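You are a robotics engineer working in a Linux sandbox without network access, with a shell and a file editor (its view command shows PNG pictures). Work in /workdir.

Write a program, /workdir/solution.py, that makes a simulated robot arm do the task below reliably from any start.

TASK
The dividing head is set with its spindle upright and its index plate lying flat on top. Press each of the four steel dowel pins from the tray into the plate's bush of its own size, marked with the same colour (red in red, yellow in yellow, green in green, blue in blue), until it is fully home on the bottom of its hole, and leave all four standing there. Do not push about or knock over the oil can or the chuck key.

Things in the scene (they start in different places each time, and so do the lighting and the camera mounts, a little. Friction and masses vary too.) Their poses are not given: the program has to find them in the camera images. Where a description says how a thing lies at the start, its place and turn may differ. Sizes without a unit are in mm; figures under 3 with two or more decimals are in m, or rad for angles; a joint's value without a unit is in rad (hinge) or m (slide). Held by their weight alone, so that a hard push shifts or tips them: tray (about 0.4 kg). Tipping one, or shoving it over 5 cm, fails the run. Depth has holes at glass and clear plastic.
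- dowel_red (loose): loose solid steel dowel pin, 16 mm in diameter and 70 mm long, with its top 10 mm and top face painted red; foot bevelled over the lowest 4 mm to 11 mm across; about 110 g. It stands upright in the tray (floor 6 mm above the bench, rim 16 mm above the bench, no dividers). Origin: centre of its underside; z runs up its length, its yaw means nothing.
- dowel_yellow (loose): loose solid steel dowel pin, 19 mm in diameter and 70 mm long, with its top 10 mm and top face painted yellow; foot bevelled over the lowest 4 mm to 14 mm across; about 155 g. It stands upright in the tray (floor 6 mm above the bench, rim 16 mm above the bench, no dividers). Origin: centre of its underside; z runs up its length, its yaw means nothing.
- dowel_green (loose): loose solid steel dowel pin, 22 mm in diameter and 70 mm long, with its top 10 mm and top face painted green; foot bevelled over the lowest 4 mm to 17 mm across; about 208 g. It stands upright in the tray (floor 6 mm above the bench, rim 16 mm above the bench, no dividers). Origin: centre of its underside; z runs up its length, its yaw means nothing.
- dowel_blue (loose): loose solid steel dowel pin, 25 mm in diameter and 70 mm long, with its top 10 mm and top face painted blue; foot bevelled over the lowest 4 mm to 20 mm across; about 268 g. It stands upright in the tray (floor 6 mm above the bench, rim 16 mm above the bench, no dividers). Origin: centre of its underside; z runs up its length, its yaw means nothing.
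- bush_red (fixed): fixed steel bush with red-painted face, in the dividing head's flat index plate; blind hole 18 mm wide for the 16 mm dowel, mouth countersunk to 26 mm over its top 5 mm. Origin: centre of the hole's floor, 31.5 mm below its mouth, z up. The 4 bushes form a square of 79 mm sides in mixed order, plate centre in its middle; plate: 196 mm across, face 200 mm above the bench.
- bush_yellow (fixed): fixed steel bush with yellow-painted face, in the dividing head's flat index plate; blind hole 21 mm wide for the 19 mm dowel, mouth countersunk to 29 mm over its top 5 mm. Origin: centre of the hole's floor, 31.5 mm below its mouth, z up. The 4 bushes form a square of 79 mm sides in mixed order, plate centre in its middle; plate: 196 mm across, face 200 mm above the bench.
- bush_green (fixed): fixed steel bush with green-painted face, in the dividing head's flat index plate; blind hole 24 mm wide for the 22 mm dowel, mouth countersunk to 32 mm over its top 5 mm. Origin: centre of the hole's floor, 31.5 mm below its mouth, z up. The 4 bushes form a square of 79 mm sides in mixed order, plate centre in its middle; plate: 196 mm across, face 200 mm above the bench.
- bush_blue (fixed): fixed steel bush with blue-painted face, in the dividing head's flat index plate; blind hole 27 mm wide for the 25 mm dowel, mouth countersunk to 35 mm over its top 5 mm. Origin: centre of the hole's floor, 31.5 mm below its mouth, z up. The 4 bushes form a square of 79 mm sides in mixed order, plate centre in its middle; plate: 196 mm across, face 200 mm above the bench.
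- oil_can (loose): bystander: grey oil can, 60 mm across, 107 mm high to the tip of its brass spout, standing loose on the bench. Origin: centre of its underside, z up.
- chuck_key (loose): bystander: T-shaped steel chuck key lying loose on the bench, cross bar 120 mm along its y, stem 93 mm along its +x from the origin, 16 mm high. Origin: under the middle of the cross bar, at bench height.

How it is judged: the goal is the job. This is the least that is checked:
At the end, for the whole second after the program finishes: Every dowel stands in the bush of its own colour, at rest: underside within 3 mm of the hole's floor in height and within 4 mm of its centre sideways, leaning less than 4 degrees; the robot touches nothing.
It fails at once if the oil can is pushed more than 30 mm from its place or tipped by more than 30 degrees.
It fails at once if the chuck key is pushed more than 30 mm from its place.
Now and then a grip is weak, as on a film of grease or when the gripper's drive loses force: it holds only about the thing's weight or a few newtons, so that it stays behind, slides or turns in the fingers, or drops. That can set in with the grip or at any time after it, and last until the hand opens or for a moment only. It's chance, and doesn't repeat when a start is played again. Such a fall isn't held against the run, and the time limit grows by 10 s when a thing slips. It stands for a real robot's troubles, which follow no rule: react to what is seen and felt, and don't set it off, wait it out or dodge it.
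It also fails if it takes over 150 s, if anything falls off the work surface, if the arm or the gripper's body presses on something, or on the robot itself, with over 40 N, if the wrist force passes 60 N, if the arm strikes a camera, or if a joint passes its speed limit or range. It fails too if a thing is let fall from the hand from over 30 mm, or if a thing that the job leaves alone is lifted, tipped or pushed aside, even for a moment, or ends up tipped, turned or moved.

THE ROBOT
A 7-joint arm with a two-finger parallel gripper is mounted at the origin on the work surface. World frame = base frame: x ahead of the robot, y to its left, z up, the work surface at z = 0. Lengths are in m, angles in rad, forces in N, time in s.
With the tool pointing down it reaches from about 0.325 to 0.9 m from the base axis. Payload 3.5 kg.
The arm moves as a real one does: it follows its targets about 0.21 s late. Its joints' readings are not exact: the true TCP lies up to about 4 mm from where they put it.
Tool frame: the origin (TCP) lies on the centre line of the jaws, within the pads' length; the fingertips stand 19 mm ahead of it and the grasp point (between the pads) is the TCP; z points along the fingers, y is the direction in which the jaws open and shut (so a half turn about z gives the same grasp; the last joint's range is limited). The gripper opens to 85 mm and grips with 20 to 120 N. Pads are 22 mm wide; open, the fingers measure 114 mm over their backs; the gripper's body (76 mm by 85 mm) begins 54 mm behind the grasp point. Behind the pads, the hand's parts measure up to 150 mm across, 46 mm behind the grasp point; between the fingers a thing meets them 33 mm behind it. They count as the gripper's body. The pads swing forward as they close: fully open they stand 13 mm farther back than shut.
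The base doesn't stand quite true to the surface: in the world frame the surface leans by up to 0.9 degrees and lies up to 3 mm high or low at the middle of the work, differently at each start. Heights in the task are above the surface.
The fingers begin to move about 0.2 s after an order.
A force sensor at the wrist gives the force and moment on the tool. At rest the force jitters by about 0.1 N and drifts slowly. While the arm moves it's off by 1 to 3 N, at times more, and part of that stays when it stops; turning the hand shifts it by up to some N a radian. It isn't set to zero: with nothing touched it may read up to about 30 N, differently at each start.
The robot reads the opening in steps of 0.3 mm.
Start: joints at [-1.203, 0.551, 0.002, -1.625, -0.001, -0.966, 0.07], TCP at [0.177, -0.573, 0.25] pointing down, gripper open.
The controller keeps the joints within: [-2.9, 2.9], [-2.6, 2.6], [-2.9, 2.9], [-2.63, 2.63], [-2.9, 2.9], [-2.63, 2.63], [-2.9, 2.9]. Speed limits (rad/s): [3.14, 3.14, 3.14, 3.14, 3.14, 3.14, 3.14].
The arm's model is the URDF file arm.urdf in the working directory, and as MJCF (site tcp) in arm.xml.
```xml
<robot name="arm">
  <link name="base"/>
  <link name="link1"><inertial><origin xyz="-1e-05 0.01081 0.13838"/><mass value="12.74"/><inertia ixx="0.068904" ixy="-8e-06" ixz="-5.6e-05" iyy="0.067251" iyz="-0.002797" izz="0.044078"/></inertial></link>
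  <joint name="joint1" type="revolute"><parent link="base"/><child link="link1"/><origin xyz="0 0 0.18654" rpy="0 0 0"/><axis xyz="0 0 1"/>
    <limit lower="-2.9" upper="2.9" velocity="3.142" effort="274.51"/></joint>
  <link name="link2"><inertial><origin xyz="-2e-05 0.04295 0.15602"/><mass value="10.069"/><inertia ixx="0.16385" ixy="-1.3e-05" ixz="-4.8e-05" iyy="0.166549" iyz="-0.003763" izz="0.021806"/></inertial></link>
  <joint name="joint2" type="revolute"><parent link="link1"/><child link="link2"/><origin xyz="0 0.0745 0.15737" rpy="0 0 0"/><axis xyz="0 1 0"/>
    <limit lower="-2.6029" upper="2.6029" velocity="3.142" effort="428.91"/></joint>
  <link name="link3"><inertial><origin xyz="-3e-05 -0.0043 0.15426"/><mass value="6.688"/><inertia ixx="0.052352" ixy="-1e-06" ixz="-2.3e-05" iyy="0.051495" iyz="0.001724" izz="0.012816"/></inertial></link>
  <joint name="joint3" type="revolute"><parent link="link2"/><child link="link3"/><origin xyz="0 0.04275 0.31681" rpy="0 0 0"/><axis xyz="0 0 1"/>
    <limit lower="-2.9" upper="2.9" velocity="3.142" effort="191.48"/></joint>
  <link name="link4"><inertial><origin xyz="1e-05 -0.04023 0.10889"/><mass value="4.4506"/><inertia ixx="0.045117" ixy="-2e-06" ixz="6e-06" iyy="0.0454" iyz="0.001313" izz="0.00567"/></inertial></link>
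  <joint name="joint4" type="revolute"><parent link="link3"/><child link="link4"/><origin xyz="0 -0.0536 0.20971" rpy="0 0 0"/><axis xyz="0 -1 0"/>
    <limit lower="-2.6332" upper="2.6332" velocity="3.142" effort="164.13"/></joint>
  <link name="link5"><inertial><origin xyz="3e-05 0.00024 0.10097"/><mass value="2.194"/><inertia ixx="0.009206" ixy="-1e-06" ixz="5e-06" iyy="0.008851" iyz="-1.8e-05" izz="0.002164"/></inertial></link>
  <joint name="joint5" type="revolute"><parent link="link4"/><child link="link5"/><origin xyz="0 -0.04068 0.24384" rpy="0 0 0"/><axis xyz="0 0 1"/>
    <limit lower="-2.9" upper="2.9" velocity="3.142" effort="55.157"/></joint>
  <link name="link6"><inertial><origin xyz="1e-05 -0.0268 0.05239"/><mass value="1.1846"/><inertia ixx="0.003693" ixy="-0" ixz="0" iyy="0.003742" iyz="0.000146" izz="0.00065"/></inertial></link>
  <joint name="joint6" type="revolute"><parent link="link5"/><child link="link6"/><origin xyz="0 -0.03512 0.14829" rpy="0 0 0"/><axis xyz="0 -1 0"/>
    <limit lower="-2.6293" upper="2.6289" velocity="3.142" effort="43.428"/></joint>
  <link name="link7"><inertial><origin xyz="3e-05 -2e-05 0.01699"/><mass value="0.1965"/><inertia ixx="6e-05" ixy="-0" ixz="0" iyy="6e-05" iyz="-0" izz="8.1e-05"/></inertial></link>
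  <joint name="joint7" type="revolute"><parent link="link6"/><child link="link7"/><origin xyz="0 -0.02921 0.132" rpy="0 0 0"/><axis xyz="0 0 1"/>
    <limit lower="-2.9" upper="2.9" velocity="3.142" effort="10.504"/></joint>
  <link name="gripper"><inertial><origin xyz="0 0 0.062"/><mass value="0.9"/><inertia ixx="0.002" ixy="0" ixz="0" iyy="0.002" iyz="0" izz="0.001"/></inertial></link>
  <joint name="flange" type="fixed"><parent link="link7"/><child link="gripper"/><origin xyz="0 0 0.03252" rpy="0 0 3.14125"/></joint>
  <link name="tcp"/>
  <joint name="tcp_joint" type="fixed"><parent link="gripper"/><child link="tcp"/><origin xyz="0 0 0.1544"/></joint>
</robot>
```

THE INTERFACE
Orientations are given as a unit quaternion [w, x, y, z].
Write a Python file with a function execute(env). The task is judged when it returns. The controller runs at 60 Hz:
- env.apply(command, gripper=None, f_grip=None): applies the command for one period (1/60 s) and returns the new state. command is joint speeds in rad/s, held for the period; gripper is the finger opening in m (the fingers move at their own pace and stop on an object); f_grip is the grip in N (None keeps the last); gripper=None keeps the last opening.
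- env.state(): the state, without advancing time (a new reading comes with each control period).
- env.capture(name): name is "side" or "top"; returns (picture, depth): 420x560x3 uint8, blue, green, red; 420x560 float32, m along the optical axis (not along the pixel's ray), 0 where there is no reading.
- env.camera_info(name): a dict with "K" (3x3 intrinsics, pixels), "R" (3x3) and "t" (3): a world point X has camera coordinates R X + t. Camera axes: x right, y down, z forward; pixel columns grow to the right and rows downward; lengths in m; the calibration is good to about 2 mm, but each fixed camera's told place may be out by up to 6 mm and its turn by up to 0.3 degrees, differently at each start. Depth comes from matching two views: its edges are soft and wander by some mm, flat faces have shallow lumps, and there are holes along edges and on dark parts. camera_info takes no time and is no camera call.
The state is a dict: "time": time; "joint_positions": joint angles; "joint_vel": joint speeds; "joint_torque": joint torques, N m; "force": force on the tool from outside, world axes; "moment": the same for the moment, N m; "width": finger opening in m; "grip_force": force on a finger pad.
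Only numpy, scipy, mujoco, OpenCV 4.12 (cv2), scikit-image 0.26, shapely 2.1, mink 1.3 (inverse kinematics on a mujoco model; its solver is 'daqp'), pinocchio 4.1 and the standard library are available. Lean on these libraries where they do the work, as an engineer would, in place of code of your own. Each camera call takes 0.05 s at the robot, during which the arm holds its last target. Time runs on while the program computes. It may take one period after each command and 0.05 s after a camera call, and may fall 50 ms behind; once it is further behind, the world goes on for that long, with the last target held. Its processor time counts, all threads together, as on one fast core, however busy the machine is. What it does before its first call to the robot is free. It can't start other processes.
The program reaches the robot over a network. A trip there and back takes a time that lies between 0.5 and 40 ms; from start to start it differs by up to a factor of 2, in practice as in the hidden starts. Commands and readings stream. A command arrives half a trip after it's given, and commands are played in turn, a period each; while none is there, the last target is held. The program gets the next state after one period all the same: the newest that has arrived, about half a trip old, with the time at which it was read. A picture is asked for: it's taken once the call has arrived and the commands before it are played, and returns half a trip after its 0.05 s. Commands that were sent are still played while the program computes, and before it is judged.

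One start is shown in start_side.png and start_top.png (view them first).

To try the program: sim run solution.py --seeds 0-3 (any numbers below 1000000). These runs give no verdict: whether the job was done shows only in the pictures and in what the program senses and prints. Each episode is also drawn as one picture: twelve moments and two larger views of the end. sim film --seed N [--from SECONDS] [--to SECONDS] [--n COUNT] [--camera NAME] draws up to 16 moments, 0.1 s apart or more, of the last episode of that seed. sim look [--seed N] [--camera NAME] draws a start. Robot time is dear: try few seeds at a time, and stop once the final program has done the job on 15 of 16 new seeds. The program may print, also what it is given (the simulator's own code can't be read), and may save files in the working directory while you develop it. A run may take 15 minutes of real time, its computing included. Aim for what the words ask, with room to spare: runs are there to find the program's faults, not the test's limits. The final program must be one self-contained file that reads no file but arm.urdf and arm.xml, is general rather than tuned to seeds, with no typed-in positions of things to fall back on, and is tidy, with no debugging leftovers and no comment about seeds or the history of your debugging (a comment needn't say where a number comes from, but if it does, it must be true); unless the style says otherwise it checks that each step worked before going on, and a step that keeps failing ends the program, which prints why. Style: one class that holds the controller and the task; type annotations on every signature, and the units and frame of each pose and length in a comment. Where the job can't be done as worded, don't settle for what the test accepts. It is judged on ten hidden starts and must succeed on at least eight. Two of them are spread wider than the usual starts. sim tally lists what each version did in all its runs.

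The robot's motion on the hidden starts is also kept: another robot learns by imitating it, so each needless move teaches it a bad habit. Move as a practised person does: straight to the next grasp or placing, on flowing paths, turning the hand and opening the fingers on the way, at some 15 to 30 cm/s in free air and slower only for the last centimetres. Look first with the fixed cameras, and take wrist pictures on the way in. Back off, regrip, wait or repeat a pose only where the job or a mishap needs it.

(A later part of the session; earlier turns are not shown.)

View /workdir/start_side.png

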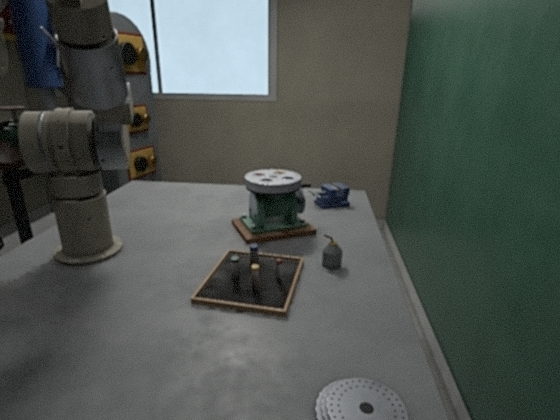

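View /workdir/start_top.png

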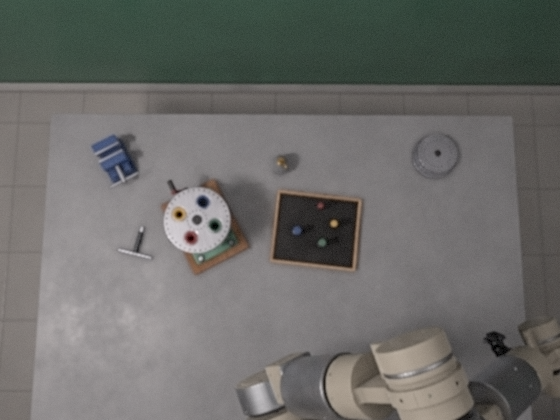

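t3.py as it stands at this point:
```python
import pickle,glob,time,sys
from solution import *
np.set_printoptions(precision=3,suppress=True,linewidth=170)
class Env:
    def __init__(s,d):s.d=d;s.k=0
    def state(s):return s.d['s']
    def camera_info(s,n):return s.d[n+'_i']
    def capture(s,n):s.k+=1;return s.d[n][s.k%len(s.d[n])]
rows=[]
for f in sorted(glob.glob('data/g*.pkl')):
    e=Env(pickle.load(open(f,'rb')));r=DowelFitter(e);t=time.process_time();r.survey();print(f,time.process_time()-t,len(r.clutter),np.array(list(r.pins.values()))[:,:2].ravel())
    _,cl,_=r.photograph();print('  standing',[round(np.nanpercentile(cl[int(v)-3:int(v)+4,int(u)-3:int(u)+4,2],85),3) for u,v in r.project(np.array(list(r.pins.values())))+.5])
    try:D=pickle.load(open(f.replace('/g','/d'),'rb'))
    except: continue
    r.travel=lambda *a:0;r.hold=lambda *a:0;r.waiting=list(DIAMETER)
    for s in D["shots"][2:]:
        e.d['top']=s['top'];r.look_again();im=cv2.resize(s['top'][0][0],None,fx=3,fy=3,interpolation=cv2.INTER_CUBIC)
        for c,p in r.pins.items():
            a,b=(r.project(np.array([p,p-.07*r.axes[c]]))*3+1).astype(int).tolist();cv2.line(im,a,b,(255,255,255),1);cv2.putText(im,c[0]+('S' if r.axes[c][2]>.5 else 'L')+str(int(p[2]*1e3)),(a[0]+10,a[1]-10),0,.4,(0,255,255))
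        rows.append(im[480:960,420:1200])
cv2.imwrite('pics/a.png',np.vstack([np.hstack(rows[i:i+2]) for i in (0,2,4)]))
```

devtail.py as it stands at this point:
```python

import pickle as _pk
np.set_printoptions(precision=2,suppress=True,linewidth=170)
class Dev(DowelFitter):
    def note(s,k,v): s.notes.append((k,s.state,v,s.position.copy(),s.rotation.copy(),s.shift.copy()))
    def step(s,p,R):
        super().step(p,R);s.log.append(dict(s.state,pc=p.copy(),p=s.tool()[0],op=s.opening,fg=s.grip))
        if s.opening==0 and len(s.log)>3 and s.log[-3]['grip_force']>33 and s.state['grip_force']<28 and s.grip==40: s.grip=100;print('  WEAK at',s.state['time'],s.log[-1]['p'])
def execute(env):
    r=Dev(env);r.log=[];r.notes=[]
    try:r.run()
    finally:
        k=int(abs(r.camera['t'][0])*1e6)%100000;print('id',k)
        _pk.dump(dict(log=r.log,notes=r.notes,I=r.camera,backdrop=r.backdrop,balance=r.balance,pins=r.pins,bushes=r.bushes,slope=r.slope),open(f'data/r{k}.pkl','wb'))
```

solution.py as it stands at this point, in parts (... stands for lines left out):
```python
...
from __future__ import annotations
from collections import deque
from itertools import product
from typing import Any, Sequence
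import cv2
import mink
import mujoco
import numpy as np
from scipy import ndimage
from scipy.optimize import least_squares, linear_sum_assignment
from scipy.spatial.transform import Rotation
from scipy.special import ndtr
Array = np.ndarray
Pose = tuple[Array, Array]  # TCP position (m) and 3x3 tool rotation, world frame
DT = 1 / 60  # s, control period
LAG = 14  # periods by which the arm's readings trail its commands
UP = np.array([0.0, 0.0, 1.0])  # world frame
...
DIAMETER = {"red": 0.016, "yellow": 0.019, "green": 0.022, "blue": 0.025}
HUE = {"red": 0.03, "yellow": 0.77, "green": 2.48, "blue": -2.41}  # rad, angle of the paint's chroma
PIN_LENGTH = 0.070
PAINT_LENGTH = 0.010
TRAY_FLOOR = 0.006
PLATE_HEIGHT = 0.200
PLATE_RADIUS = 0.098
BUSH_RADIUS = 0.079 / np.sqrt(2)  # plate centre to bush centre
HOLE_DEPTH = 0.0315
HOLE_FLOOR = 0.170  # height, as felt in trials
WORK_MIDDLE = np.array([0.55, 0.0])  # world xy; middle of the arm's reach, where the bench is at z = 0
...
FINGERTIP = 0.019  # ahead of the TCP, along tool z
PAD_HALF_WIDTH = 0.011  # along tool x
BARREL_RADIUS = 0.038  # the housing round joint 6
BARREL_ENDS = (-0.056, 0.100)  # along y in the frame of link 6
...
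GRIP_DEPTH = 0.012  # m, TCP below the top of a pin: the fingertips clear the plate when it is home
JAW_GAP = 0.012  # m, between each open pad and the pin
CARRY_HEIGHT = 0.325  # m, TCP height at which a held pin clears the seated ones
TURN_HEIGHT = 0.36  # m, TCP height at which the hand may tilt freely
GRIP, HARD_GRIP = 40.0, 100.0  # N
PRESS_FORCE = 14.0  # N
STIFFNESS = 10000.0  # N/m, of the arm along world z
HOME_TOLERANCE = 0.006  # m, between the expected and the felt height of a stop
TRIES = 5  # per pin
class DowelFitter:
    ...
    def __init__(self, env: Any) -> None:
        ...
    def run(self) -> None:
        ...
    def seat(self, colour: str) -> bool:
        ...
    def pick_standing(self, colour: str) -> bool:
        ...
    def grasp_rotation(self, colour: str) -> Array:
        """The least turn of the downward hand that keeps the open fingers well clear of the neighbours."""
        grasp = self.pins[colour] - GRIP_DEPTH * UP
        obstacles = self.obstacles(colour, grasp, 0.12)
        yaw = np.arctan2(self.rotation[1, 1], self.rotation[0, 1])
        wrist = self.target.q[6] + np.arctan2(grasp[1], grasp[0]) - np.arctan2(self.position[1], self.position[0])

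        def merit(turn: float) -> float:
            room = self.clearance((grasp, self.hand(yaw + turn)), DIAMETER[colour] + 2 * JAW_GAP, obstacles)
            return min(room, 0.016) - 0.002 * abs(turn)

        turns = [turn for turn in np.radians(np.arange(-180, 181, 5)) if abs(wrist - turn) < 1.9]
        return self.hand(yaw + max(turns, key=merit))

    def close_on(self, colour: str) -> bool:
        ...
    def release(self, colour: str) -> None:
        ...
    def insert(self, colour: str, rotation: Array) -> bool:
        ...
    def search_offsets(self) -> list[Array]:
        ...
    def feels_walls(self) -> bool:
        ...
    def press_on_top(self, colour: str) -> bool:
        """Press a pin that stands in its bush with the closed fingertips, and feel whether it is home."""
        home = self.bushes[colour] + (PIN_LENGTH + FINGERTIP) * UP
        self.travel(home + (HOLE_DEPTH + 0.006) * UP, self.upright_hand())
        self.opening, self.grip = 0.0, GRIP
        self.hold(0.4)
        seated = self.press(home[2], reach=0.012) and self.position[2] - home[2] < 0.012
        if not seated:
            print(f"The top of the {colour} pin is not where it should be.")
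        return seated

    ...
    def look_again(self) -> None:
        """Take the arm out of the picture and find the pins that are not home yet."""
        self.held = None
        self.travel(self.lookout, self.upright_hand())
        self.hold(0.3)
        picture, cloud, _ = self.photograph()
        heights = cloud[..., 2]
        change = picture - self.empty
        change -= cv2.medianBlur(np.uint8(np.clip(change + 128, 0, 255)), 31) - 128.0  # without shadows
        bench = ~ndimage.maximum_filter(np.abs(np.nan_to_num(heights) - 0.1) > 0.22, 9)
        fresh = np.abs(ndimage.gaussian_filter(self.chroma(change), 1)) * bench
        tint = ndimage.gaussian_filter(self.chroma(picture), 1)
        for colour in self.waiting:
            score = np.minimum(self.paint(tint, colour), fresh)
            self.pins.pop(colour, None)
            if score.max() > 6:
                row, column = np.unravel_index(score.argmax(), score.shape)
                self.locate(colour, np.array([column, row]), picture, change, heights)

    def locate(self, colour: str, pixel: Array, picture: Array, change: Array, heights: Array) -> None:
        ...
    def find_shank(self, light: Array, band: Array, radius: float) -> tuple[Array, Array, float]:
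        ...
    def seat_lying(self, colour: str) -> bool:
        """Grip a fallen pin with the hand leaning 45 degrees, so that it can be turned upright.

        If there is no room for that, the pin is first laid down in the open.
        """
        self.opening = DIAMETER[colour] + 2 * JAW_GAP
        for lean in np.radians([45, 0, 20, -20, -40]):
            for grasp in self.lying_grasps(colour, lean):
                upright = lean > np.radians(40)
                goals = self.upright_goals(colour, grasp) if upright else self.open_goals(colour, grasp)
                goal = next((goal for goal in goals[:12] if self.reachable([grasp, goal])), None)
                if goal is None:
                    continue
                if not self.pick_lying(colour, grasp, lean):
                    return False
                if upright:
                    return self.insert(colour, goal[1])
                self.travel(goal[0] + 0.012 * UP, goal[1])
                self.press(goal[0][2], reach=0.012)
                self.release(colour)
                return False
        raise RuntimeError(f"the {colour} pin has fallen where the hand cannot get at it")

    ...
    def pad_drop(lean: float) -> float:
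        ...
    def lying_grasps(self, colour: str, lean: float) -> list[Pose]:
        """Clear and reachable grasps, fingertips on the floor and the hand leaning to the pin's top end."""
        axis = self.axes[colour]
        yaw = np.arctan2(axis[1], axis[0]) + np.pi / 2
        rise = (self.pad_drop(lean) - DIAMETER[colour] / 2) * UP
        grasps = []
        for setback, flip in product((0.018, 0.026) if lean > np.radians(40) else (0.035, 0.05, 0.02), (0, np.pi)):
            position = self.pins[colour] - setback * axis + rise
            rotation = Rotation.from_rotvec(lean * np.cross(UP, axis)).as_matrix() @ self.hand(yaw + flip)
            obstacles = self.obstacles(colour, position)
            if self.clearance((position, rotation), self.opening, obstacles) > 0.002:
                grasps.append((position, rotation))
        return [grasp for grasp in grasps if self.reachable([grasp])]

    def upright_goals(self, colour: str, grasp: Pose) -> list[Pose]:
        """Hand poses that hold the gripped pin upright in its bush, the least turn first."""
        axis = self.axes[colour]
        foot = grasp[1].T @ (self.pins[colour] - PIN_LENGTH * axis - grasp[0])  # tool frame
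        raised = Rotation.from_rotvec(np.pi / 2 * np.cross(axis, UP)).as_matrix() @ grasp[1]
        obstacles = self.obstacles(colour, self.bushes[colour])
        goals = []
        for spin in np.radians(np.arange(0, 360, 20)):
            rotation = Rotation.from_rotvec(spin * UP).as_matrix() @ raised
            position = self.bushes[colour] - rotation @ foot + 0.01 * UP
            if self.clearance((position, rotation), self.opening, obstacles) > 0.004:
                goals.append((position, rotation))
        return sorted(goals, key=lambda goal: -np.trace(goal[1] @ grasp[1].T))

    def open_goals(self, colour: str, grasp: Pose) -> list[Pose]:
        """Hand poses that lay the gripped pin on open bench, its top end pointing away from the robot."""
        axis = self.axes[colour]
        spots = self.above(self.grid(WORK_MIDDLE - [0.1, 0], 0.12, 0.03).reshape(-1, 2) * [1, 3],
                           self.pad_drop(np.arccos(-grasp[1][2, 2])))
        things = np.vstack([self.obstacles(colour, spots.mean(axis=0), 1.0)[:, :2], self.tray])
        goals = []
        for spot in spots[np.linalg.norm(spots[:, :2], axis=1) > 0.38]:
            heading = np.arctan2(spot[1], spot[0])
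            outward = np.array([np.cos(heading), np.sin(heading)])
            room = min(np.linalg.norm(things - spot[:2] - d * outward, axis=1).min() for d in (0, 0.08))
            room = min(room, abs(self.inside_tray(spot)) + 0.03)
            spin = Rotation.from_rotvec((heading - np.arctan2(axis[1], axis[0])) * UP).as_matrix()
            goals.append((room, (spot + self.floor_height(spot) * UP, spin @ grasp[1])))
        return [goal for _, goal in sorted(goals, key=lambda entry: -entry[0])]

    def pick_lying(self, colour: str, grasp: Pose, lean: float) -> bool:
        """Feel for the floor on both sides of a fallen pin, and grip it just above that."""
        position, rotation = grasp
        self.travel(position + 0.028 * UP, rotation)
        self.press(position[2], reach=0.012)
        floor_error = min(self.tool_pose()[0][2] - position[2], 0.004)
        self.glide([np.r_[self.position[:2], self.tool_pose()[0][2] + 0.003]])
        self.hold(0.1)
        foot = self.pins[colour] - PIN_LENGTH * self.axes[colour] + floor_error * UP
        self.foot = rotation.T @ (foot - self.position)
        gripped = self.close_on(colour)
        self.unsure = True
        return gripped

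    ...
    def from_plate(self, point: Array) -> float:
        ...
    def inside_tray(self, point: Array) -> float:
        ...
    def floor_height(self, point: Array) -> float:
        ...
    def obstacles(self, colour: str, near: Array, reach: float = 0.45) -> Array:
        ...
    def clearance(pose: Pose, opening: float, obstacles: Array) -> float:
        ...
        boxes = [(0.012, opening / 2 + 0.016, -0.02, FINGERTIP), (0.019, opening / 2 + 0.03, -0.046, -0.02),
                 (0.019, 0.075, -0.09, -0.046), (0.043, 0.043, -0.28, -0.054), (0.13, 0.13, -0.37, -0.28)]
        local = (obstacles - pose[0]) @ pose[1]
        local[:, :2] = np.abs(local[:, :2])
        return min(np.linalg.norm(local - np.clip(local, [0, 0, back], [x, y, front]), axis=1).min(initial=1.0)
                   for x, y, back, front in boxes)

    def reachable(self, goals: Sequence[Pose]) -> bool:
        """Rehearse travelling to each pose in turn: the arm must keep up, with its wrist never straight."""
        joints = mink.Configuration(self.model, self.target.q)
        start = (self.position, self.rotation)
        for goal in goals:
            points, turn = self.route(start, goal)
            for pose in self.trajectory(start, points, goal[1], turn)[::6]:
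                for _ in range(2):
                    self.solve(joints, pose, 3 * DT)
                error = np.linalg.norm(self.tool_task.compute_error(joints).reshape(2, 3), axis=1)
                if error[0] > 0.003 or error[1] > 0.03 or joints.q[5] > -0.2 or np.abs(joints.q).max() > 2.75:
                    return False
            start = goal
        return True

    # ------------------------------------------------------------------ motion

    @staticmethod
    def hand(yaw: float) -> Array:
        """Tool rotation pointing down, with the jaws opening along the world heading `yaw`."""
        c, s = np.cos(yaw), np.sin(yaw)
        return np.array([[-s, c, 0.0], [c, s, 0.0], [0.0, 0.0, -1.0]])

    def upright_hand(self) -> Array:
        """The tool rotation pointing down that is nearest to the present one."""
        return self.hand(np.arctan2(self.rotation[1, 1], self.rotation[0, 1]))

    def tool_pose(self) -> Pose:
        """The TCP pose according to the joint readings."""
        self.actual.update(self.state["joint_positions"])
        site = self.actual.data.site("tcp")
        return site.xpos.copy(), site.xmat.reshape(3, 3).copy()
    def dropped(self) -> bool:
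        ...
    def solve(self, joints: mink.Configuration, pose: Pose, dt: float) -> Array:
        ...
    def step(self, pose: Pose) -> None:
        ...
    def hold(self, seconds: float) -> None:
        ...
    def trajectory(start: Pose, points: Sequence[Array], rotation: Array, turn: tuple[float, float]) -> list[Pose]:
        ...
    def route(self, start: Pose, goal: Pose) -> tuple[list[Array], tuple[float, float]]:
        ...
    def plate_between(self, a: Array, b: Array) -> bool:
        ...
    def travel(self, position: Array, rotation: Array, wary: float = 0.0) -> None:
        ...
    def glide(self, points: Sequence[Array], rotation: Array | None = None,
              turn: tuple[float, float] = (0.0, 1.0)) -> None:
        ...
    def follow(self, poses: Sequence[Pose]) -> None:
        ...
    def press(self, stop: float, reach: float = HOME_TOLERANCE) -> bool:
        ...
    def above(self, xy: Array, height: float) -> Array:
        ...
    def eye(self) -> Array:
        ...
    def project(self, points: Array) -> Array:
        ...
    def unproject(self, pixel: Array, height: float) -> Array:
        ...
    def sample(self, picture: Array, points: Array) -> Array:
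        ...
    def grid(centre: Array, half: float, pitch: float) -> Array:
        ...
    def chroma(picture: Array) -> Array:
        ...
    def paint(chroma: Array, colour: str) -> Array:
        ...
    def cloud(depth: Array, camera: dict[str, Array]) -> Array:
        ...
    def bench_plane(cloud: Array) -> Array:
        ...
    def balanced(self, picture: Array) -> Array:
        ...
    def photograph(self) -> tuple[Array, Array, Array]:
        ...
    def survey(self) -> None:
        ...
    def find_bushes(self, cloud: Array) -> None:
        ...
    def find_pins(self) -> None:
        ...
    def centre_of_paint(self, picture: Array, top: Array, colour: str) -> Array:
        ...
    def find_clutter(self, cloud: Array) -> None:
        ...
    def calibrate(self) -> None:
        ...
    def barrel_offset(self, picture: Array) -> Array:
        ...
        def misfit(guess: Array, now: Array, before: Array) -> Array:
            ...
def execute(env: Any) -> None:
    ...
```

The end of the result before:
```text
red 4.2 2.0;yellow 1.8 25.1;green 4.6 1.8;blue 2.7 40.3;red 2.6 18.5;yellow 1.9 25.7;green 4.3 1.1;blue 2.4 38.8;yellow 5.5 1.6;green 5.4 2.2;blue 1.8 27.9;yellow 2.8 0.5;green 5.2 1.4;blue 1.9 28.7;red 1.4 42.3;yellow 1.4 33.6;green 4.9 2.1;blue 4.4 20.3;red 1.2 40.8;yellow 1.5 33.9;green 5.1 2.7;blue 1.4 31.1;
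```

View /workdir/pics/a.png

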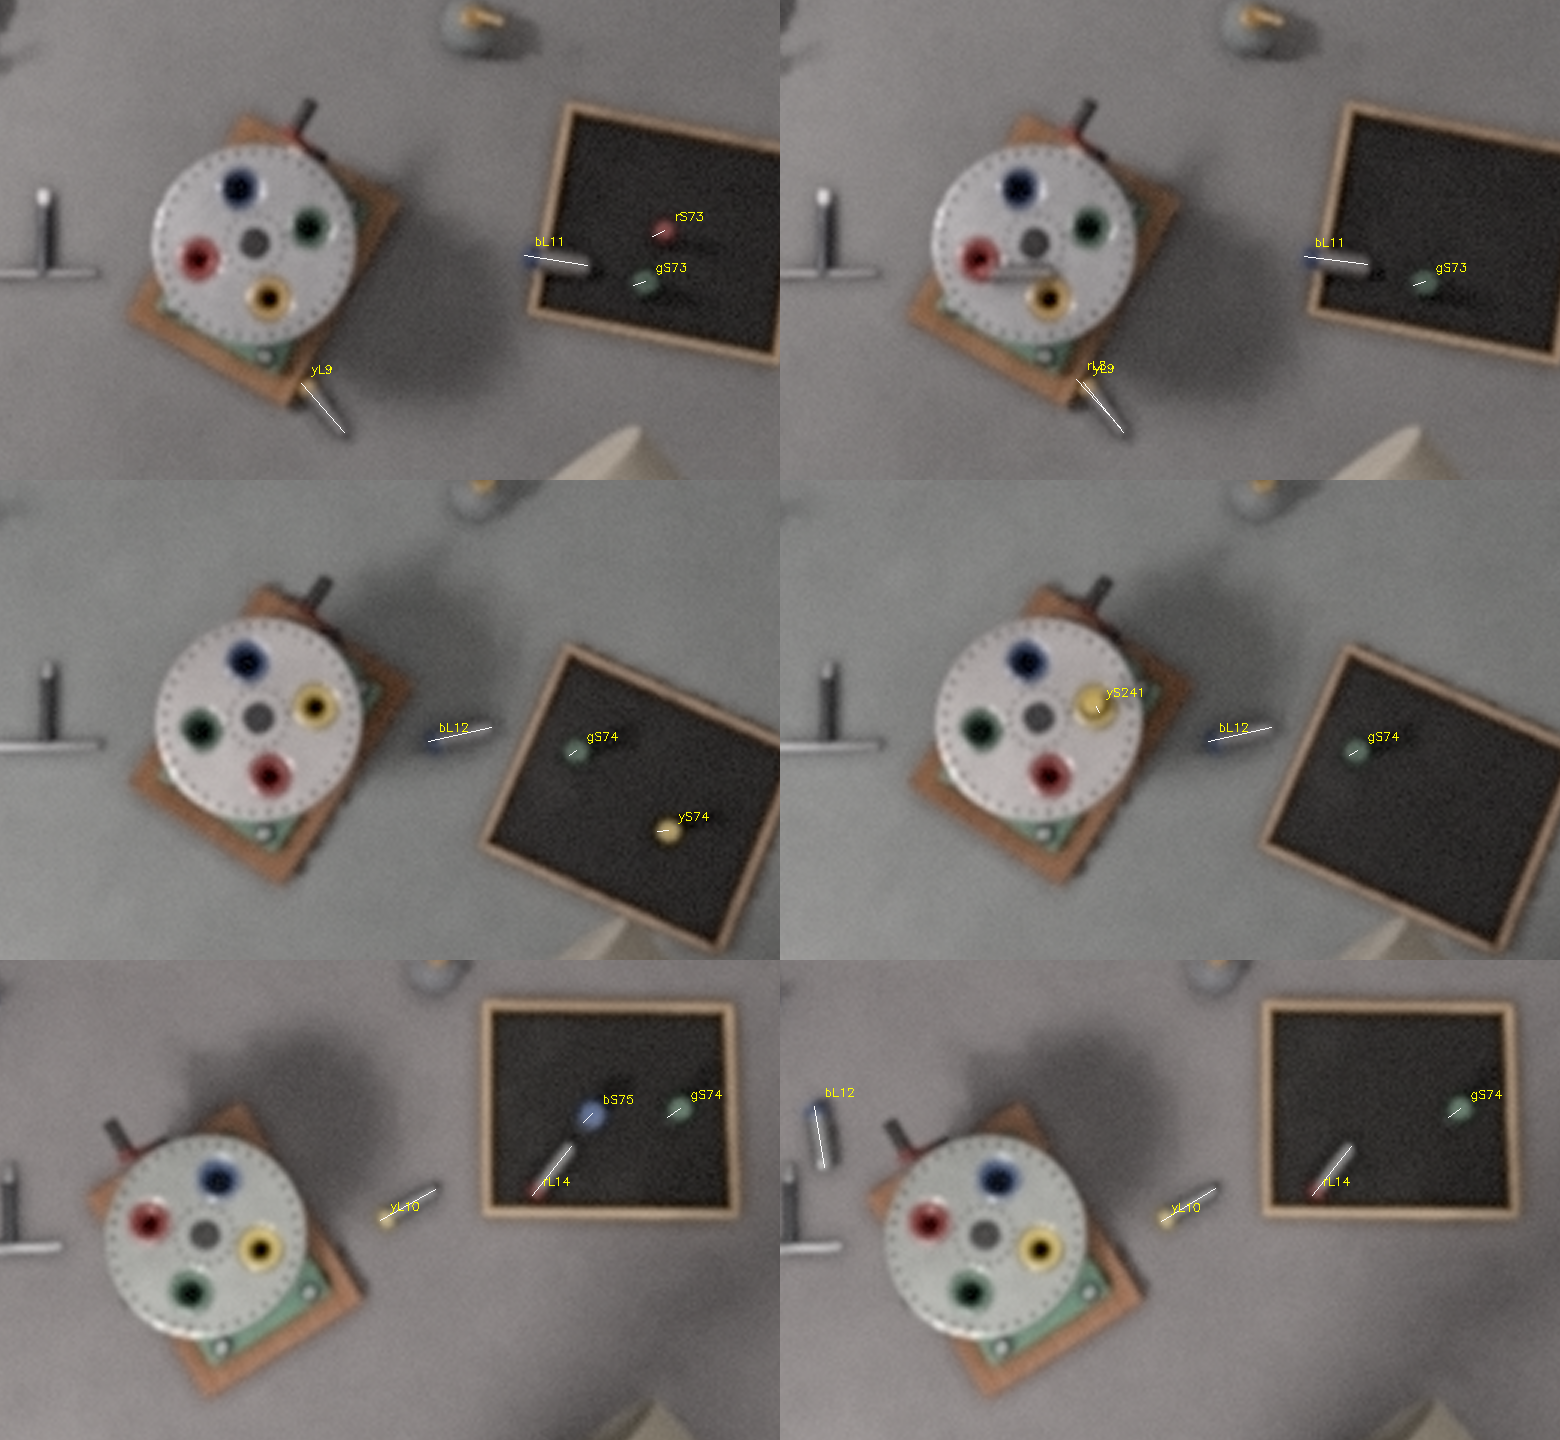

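```bash
cd /workdir; python - <<'E'
s=open('solution.py').read()
def rep(a,b):
    global s
    assert a in s,a
    s=s.replace(a,b)
rep("shine < 4","shine < 8")
rep('''        fresh = np.abs(ndimage.gaussian_filter(self.chroma(change), 1)) * bench
        tint = ndimage.gaussian_filter(self.chroma(picture), 1)
''','''        tint, new_tint = (ndimage.gaussian_filter(self.chroma(image), 1) for image in (picture, change))
''')
rep("score = np.minimum(self.paint(tint, colour), fresh)","score = np.minimum(self.paint(tint, colour), 1.5 * self.paint(new_tint, colour)) * bench")
rep("            if score.max() > 6:\n                row","            print(colour,'score',score.max().round(1)) #DBG\n            if score.max() > 6:\n                row")
open('solution.py','w').write(s)
E
python t3.py | grep -v -e standing -e data | tr '\n' ';'
cat > t4.py <<'E'
exec(open('t3.py').read().split('rows=[]')[0])
rng=np.random.default_rng(0)
class Done(Exception):pass
for f in sorted(glob.glob('data/g*.pkl'))[:3]:
    e=Env(pickle.load(open(f,'rb')));r=DowelFitter(e);r.survey();r.waiting=list(DIAMETER)[:2];r.opening=.04
    def pl(c,g,l):raise Done(np.degrees(l).round())
    r.pick_lying=pl
    for k in range(14):
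        xy=np.array([rng.uniform(.38,.68),rng.uniform(-.35,.05)]);h=rng.uniform(-np.pi,np.pi);z=.008
        if k>11:xy=r.plate+rng.uniform(-.03,.03,2);z=.208
        r.pins['red']=r.above(xy,z);r.axes['red']=np.array([np.cos(h),np.sin(h),0]);t=time.process_time()
        try:r.seat_lying('red')
        except (Done,RuntimeError) as x:print(xy,round(np.degrees(h)),'plate',round(r.from_plate(xy),2),x,round(time.process_time()-t,2))
E
echo; python t4.py
```

```text
red score 49.6;red 4.2 2.0;yellow score 40.9;yellow 1.8 26.1;green score 16.2;green 4.6 1.8;blue score 25.3;blue 2.7 40.3;red score 9.2;red 2.3 24.0;yellow score 41.8;yellow 2.0 25.8;green score 16.4;green 4.3 1.1;blue score 24.5;blue 2.4 38.8;red score 4.4;yellow score 59.5;yellow 5.5 1.2;green score 14.8;green 5.4 2.2;blue score 18.0;blue 1.8 27.9;red score 5.0;yellow score 72.1;yellow 2.8 0.5;green score 15.1;green 5.2 1.4;blue score 18.3;blue 1.9 28.7;red score 31.4;red 1.4 42.3;yellow score 32.6;yellow 1.4 33.6;green score 21.0;green 4.9 2.1;blue score 51.3;blue 4.4 20.3;red score 31.6;red 1.2 40.8;yellow score 32.6;yellow 1.5 33.9;green score 21.1;green 5.1 2.7;blue score 26.4;blue 1.4 31.1;
[ 0.571 -0.242] -165 plate 0.43 0.0 1.13
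[ 0.385 -0.025] 149 plate 0.23 the red pin has fallen where the hand cannot get at it 6.08
[ 0.562 -0.058] 16 plate 0.24 45.0 0.4
[ 0.661 -0.024] -179 plate 0.26 the red pin has fallen where the hand cannot get at it 0.95
[ 0.637 -0.337] 83 plate 0.53 45.0 0.24
[ 0.433 -0.005] 15 plate 0.19 45.0 0.39
[ 0.47  -0.181] -170 plate 0.36 45.0 0.34
[ 0.417 -0.082] 53 plate 0.27 20.0 0.52
[ 0.565 -0.197] 179 plate 0.38 20.0 2.78
[ 0.674 -0.076] 54 plate 0.31 0.0 1.06
[ 0.587 -0.194] -131 plate 0.38 0.0 1.44
[ 0.596 -0.14 ] -68 plate 0.33 0.0 0.3
[0.483 0.18 ] 156 plate 0.01 the red pin has fallen where the hand cannot get at it 0.1
[0.485 0.199] -58 plate 0.02 the red pin has fallen where the hand cannot get at it 0.1
[ 0.448 -0.101] -150 plate 0.27 45.0 0.37
[ 0.63  -0.035] -94 plate 0.24 45.0 0.25
[ 0.643 -0.327] -59 plate 0.52 45.0 0.2
[ 0.425 -0.17 ] 107 plate 0.35 0.0 0.78
[ 0.449 -0.329] -34 plate 0.5 45.0 0.41
[ 0.44  -0.314] 29 plate 0.49 45.0 0.66
[ 0.47  -0.081] -108 plate 0.25 45.0 0.27
[ 0.663 -0.204] -142 plate 0.41 45.0 0.25
[0.569 0.021] -21 plate 0.16 the red pin has fallen where the hand cannot get at it 0.11
[ 0.666 -0.15 ] -27 plate 0.36 45.0 0.32
[0.566 0.048] 162 plate 0.14 0.0 0.53
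[ 0.518 -0.047] -1 plate 0.22 45.0 0.5
[0.511 0.182] -31 plate 0.02 the red pin has fallen where the hand cannot get at it 0.11
[0.523 0.197] 82 plate 0.04 the red pin has fallen where the hand cannot get at it 0.12
[ 0.384 -0.005] 173 plate 0.27 the red pin has fallen where the hand cannot get at it 4.6
[ 0.667 -0.29 ] 170 plate 0.45 -20.0 9.21
[ 0.647 -0.021] -7 plate 0.18 45.0 0.37
[ 0.45  -0.029] 152 plate 0.24 0.0 0.66
[ 0.46  -0.134] -21 plate 0.33 45.0 0.4
[ 0.659 -0.334] 84 plate 0.49 45.0 0.25
[ 0.564 -0.339] 79 plate 0.5 45.0 0.56
[ 0.385 -0.047] 5 plate 0.3 20.0 0.49
[ 0.659 -0.324] 123 plate 0.48 the red pin has fallen where the hand cannot get at it 7.34
[ 0.4   -0.212] -25 plate 0.42 45.0 0.37
[ 0.67  -0.125] -87 plate 0.29 45.0 0.31
[0.453 0.005] -99 plate 0.22 45.0 0.47
[0.609 0.177] 31 plate 0.02 the red pin has fallen where the hand cannot get at it 0.11
[0.625 0.166] -31 plate 0.02 the red pin has fallen where the hand cannot get at it 0.11
```

```bash
cd /workdir; python - <<'E'
s=open('solution.py').read()
def rep(a,b):
    global s
    assert s.count(a)==1,a
    s=s.replace(a,b)
i=s.index("    def reachable(");j=s.index("    # ------------------------------------------------------------------ motion")
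s=s[:i]+'''    def rehearse(self, angles: Array, start: Pose, goal: Pose) -> Array | None:
        """The joint angles after travelling between two poses; None if the arm could not follow."""
        joints = mink.Configuration(self.model, angles)
        points, turn = self.route(start, goal)
        for pose in self.trajectory(start, points, goal[1], turn)[::6]:
            for _ in range(2):
                self.solve(joints, pose, 3 * DT)
            error = np.linalg.norm(self.tool_task.compute_error(joints).reshape(2, 3), axis=1)
            wrist_straight = joints.q[5] > -0.2
            if error[0] > 0.003 or error[1] > 0.03 or wrist_straight or np.abs(joints.q).max() > 2.75:
                return None
        return joints.q

'''+s[j:]
rep('''                upright = lean > np.radians(40)
''','''                angles = self.rehearse(self.target.q, (self.position, self.rotation), grasp)
                if angles is None:
                    continue
                upright = lean > np.radians(40)
''')
rep("goals[:12] if self.reachable([grasp, goal]))","goals if self.rehearse(angles, grasp, goal) is not None)")
rep("        return [grasp for grasp in grasps if self.reachable([grasp])]","        return grasps")
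rep('"""Clear and reachable grasps,','"""Grasps with room for the hand,')
rep('''            obstacles = self.obstacles(colour, position)
''','')
rep('''        grasps = []
''','''        obstacles = self.obstacles(colour, self.pins[colour])
        obstacles = obstacles[obstacles[:, 2] > self.pins[colour][2] - 0.004]  # without what it lies on
        grasps = []
''')
i=s.index("        goals = []\n        for spot in spots");j=s.index("    def pick_lying")
s=s[:i]+'''        spots = spots[np.linalg.norm(spots[:, :2], axis=1) > 0.38]

        def room(spot: Array) -> float:
            outward = spot[:2] / np.linalg.norm(spot[:2])
            return min(abs(self.inside_tray(spot)) + 0.05,
                       *(np.linalg.norm(things - spot[:2] - d * outward, axis=1).min() for d in (0, 0.08)))

        goals = []
        for spot, slant in product(sorted(spots, key=room)[:-4:-1], (0.0, 0.9, -0.9)):
            spin = np.arctan2(spot[1], spot[0]) + slant - np.arctan2(axis[1], axis[0])
            goals.append((spot + self.floor_height(spot) * UP, Rotation.from_rotvec(spin * UP).as_matrix() @ grasp[1]))
        return goals

'''+s[j:]
rep("self.grid(WORK_MIDDLE - [0.1, 0], 0.12, 0.03).reshape(-1, 2) * [1, 3]","self.grid(WORK_MIDDLE - [0.1, 0], 0.12, 0.02).reshape(-1, 2) * [1, 3.5]")
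rep('''        things = np.vstack([self.obstacles(colour, spots.mean(axis=0), 1.0)[:, :2], self.tray])
''','''        things = self.obstacles(colour, spots.mean(axis=0), 1.0)[::3, :2]
''')
rep("spots[np.linalg.norm(spots[:, :2], axis=1) > 0.38]","spots[(np.abs(np.linalg.norm(spots[:, :2], axis=1) - 0.48) < 0.1) & (spots[:, 1] < self.plate[1])]")
rep('''        yaw = np.arctan2(self.rotation[1, 1], self.rotation[0, 1])
        wrist = self.target.q[6] + np.arctan2(grasp[1], grasp[0]) - np.arctan2(self.position[1], self.position[0])
''','''        yaw, wrist = self.yaw(), self.wrist_at(grasp)
''')
rep('''    def upright_hand(self) -> Array:
        """The tool rotation pointing down that is nearest to the present one."""
        return self.hand(np.arctan2(self.rotation[1, 1], self.rotation[0, 1]))
''','''    def yaw(self) -> float:
        """The world heading along which the jaws now open."""
        return float(np.arctan2(self.rotation[1, 1], self.rotation[0, 1]))

    def wrist_at(self, position: Array) -> float:
        """Roughly the last joint's angle if the hand, pointing down, kept its yaw to a world position."""
        swing = np.arctan2(position[1], position[0]) - np.arctan2(self.position[1], self.position[0])
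        return float(self.target.q[4] + self.target.q[6] + swing)
''')
rep("(HOLE_DEPTH + 0.006) * UP, self.upright_hand())","(HOLE_DEPTH + 0.006) * UP, self.hand(self.yaw()))")
rep("self.travel(self.lookout, self.upright_hand())","self.travel(self.lookout, self.hand(self.yaw() + np.clip(self.wrist_at(self.lookout), -2.5, 2.5)))")
open('solution.py','w').write(s)
E
python t4.py
cat > devtail.py <<'E'

import pickle as _pk
np.set_printoptions(precision=2,suppress=True,linewidth=170)
class Dev(DowelFitter):
    def step(s,pose):
        super().step(pose);s.log.append(dict(s.state,pc=pose[0].copy(),p=s.tool_pose()[0],op=s.opening,fg=s.grip,held=s.held))
    def press(s,stop,reach=HOME_TOLERANCE):
        p=s.position.copy();t=s.state['time'];r=super().press(stop,reach)
        print('  press',s.held,'t %.1f +%.1f'%(t,s.state['time']-t),r,'xy',(s.position-p)[:2]*1e3,'short %.1f'%((s.position[2]-stop)*1e3),'yaw %.2f'%s.yaw(),s.load[:3]);return r
    def barrel_offset(s,p):
        o=super().barrel_offset(p);print('  barrel',o*1e3);s.notes.append((p,s.state,o));return o
    def grasp_rotation(s,c):
        R=super().grasp_rotation(c);g=s.pins[c]-GRIP_DEPTH*UP;k=s.clearance((g,R),DIAMETER[c]+2*JAW_GAP,s.obstacles(c,g,.2))
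        if k<.014:print('  room',c,round(k*1e3,1))
        return R
    def look_again(s):
        super().look_again();print('  look',round(s.state['time'],1),{c:(s.pins[c]*1e3,s.axes[c]) for c in s.waiting if c in s.pins})
    def feels_walls(s):
        r=super().feels_walls();print('  walls',r);return r
    def pick_lying(s,c,g,l):
        print('  lying',round(s.state['time'],1),c,np.degrees(l));return super().pick_lying(c,g,l)
K=Dev
def execute(env):
    r=K(env);r.log=[];r.notes=[];k=int(abs(r.camera['t'][0])*1e6)%100000
    try:r.run()
    except RuntimeError as e:print('Giving up',e)
    finally:
        print('  id',k)
        _pk.dump(dict(log=r.log,notes=r.notes,I=r.camera,backdrop=r.backdrop,pins=r.pins,bushes=r.bushes,slope=r.slope),open(f'data/r{k}.pkl','wb'))
E
sed -i '/#DBG/d' solution.py; cat solution.py devtail.py > dev.py; sim run dev.py --seeds 10-15
```

```text
[ 0.571 -0.242] -165 plate 0.43 0.0 0.44
[ 0.385 -0.025] 149 plate 0.23 -20.0 1.06
[ 0.562 -0.058] 16 plate 0.24 45.0 0.38
[ 0.661 -0.024] -179 plate 0.26 0.0 0.5
[ 0.637 -0.337] 83 plate 0.53 45.0 0.2
[ 0.433 -0.005] 15 plate 0.19 45.0 0.33
[ 0.47  -0.181] -170 plate 0.36 45.0 0.29
[ 0.417 -0.082] 53 plate 0.27 20.0 0.48
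[ 0.565 -0.197] 179 plate 0.38 0.0 0.57
[ 0.674 -0.076] 54 plate 0.31 0.0 0.39
[ 0.587 -0.194] -131 plate 0.38 0.0 0.41
[ 0.596 -0.14 ] -68 plate 0.33 0.0 0.44
[0.483 0.18 ] 156 plate 0.01 the red pin has fallen where the hand cannot get at it 0.03
[0.485 0.199] -58 plate 0.02 0.0 0.46
[ 0.448 -0.101] -150 plate 0.27 45.0 0.4
[ 0.63  -0.035] -94 plate 0.24 45.0 0.22
[ 0.643 -0.327] -59 plate 0.52 45.0 0.24
[ 0.425 -0.17 ] 107 plate 0.35 0.0 0.24
[ 0.449 -0.329] -34 plate 0.5 45.0 0.45
[ 0.44  -0.314] 29 plate 0.49 45.0 0.45
[ 0.47  -0.081] -108 plate 0.25 45.0 0.28
[ 0.663 -0.204] -142 plate 0.41 45.0 0.21
[0.569 0.021] -21 plate 0.16 the red pin has fallen where the hand cannot get at it 0.13
[ 0.666 -0.15 ] -27 plate 0.36 45.0 0.33
[0.566 0.048] 162 plate 0.14 0.0 0.23
[ 0.518 -0.047] -1 plate 0.22 45.0 0.44
[0.511 0.182] -31 plate 0.02 the red pin has fallen where the hand cannot get at it 0.02
[0.523 0.197] 82 plate 0.04 0.0 0.21
[ 0.384 -0.005] 173 plate 0.27 -20.0 1.52
[ 0.667 -0.29 ] 170 plate 0.45 0.0 0.65
[ 0.647 -0.021] -7 plate 0.18 45.0 0.25
[ 0.45  -0.029] 152 plate 0.24 -20.0 2.15
[ 0.46  -0.134] -21 plate 0.33 45.0 0.29
[ 0.659 -0.334] 84 plate 0.49 45.0 0.16
[ 0.564 -0.339] 79 plate 0.5 45.0 0.31
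[ 0.385 -0.047] 5 plate 0.3 20.0 0.4
[ 0.659 -0.324] 123 plate 0.48 0.0 0.36
[ 0.4   -0.212] -25 plate 0.42 45.0 0.3
[ 0.67  -0.125] -87 plate 0.29 45.0 0.21
[0.453 0.005] -99 plate 0.22 45.0 0.39
[0.609 0.177] 31 plate 0.02 the red pin has fallen where the hand cannot get at it 0.02
[0.625 0.166] -31 plate 0.02 20.0 0.49
seed 10: ran (43.13 s, 0.1 s of it while the program computed)
  peaks (forces smoothed over 0.04 s; joint_speed as a share of its limit): {'wrist_N': 14.74, 'joint_speed': 0.2}
  printed:
      barrel [ 0.5  -3.79  0.  ]
      press blue t 7.9 +3.1 True xy [-1.73 -1.16] short -2.6 yaw -2.75 [-2.6   0.03 14.17]
      press yellow t 17.2 +2.8 True xy [-0.58 -0.03] short -0.3 yaw -2.75 [-2.69 -0.36 12.99]
      press red t 27.0 +2.8 True xy [-0.59 -0.01] short 0.4 yaw -2.75 [-2.84 -0.2  14.61]
      press green t 36.0 +4.3 True xy [1.42 0.29] short -4.3 yaw -2.75 [-0.93  0.23 13.21]
    All four pins are home.
      id 33780
seed 11: ran (42.86 s, 0.07 s of it while the program computed)
  peaks (forces smoothed over 0.04 s; joint_speed as a share of its limit): {'wrist_N': 17.02, 'joint_speed': 0.3}
  printed:
      barrel [-4.08  2.69 -0.  ]
      press yellow t 7.6 +2.8 True xy [1.57 0.37] short -0.1 yaw -2.84 [-2.45  0.22 14.58]
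      press green t 17.4 +3.0 True xy [-4.59  0.31] short -0.3 yaw 2.48 [-3.13  0.68 13.72]
      press red t 27.6 +3.0 True xy [ 3.52 -1.01] short 0.5 yaw 3.09 [-2.85  0.2  16.69]
      press blue t 37.2 +2.9 True xy [-0.69  0.22] short -0.1 yaw 3.09 [-2.97  0.75 15.2 ]
    All four pins are home.
      id 76915
seed 12: ran (44.07 s, 0.08 s of it while the program computed)
  peaks (forces smoothed over 0.04 s; joint_speed as a share of its limit): {'wrist_N': 16.18, 'joint_speed': 0.18}
  printed:
      barrel [-0.48 -2.77 -0.  ]
      press green t 8.2 +3.6 True xy [-4.99  0.99] short -1.6 yaw -2.84 [-3.13 -0.38 14.31]
    The grip on the yellow pin is weak; squeezing harder.
      press yellow t 18.1 +3.9 True xy [-1.24 -0.06] short 2.8 yaw -2.84 [-3.07 -0.25 15.96]
      press blue t 28.7 +2.8 True xy [-0.79 -0.06] short 0.2 yaw -2.84 [-3.42 -0.38 15.38]
      press red t 38.4 +2.9 True xy [-0.67  0.24] short -0.6 yaw -2.84 [-3.04  0.76 13.23]
    All four pins are home.
      id 51965
seed 13: ran (55.72 s, 0.09 s of it while the program computed)
  peaks (forces smoothed over 0.04 s; joint_speed as a share of its limit): {'wrist_N': 15.61, 'joint_speed': 0.22}
  printed:
      barrel [4.02 1.4  0.  ]
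      press red t 8.6 +3.2 True xy [-2.55 -4.05] short -1.5 yaw -2.32 [-2.34 -0.74 12.96]
      press blue t 20.4 +2.8 True xy [-0.57  0.15] short 0.4 yaw -3.02 [-2.45  0.13 13.21]
    The grip on the green pin is weak; squeezing harder.
    The green pin slipped out of the fingers.
      look 32.0 {'green': (array([ 581.37, -320.51,   74.87]), array([0., 0., 1.])), 'yellow': (array([ 472.61, -297.68,   75.84]), array([0., 0., 1.]))}
      press green t 39.4 +2.9 True xy [-0.7  -0.14] short 1.2 yaw -2.77 [-2.13 -0.43 15.02]
      press yellow t 49.9 +3.0 True xy [0.96 0.55] short -1.5 yaw -2.77 [-2.71 -0.2  12.74]
    All four pins are home.
      id 70503
seed 14: ran (40.91 s, 0.07 s of it while the program computed)
  peaks (forces smoothed over 0.04 s; joint_speed as a share of its limit): {'wrist_N': 17.42, 'joint_speed': 0.21}
  printed:
      barrel [1.66 1.69 0.  ]
      press green t 7.8 +3.0 True xy [-0.66 -0.09] short -1.9 yaw -2.84 [-2.47 -0.12 12.94]
      press yellow t 16.9 +2.8 True xy [0.59 0.34] short -0.1 yaw -2.84 [-1.98  1.25 12.53]
      press blue t 26.1 +2.7 True xy [-0.59  0.16] short 1.5 yaw -2.84 [-2.67  0.52 14.49]
    The grip on the red pin is weak; squeezing harder.
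      press red t 35.5 +2.6 True xy [ 1.91 -0.03] short 2.8 yaw -2.84 [-2.43  1.17 15.07]
    All four pins are home.
      id 40971
seed 15: ran (42.89 s, 0.07 s of it while the program computed)
  peaks (forces smoothed over 0.04 s; joint_speed as a share of its limit): {'wrist_N': 15.11, 'joint_speed': 0.3}
  printed:
      barrel [2.13 0.07 0.  ]
      press blue t 8.6 +3.1 True xy [-0.71 -0.18] short -3.0 yaw -2.84 [-2.66 -0.76 13.76]
      press red t 18.8 +2.9 True xy [-1.05  0.83] short -0.7 yaw -2.14 [-2.64  0.48 12.52]
      press green t 28.6 +2.9 True xy [-0.89 -0.06] short 2.0 yaw -2.14 [-2.54 -0.43 15.26]
      press yellow t 37.2 +2.9 True xy [0.32 0.11] short -0.4 yaw -2.14 [-2.3  -0.66 13.12]
    All four pins are home.
      id 68311
seed 10 drawn, picture: /workdir/pics/film_21_10.png
seed 11 drawn, picture: /workdir/pics/film_21_11.png
seed 12 drawn, picture: /workdir/pics/film_21_12.png
seed 13 drawn, picture: /workdir/pics/film_21_13.png
seed 14 drawn, picture: /workdir/pics/film_21_14.png
seed 15 drawn, picture: /workdir/pics/film_21_15.png
6 run
```

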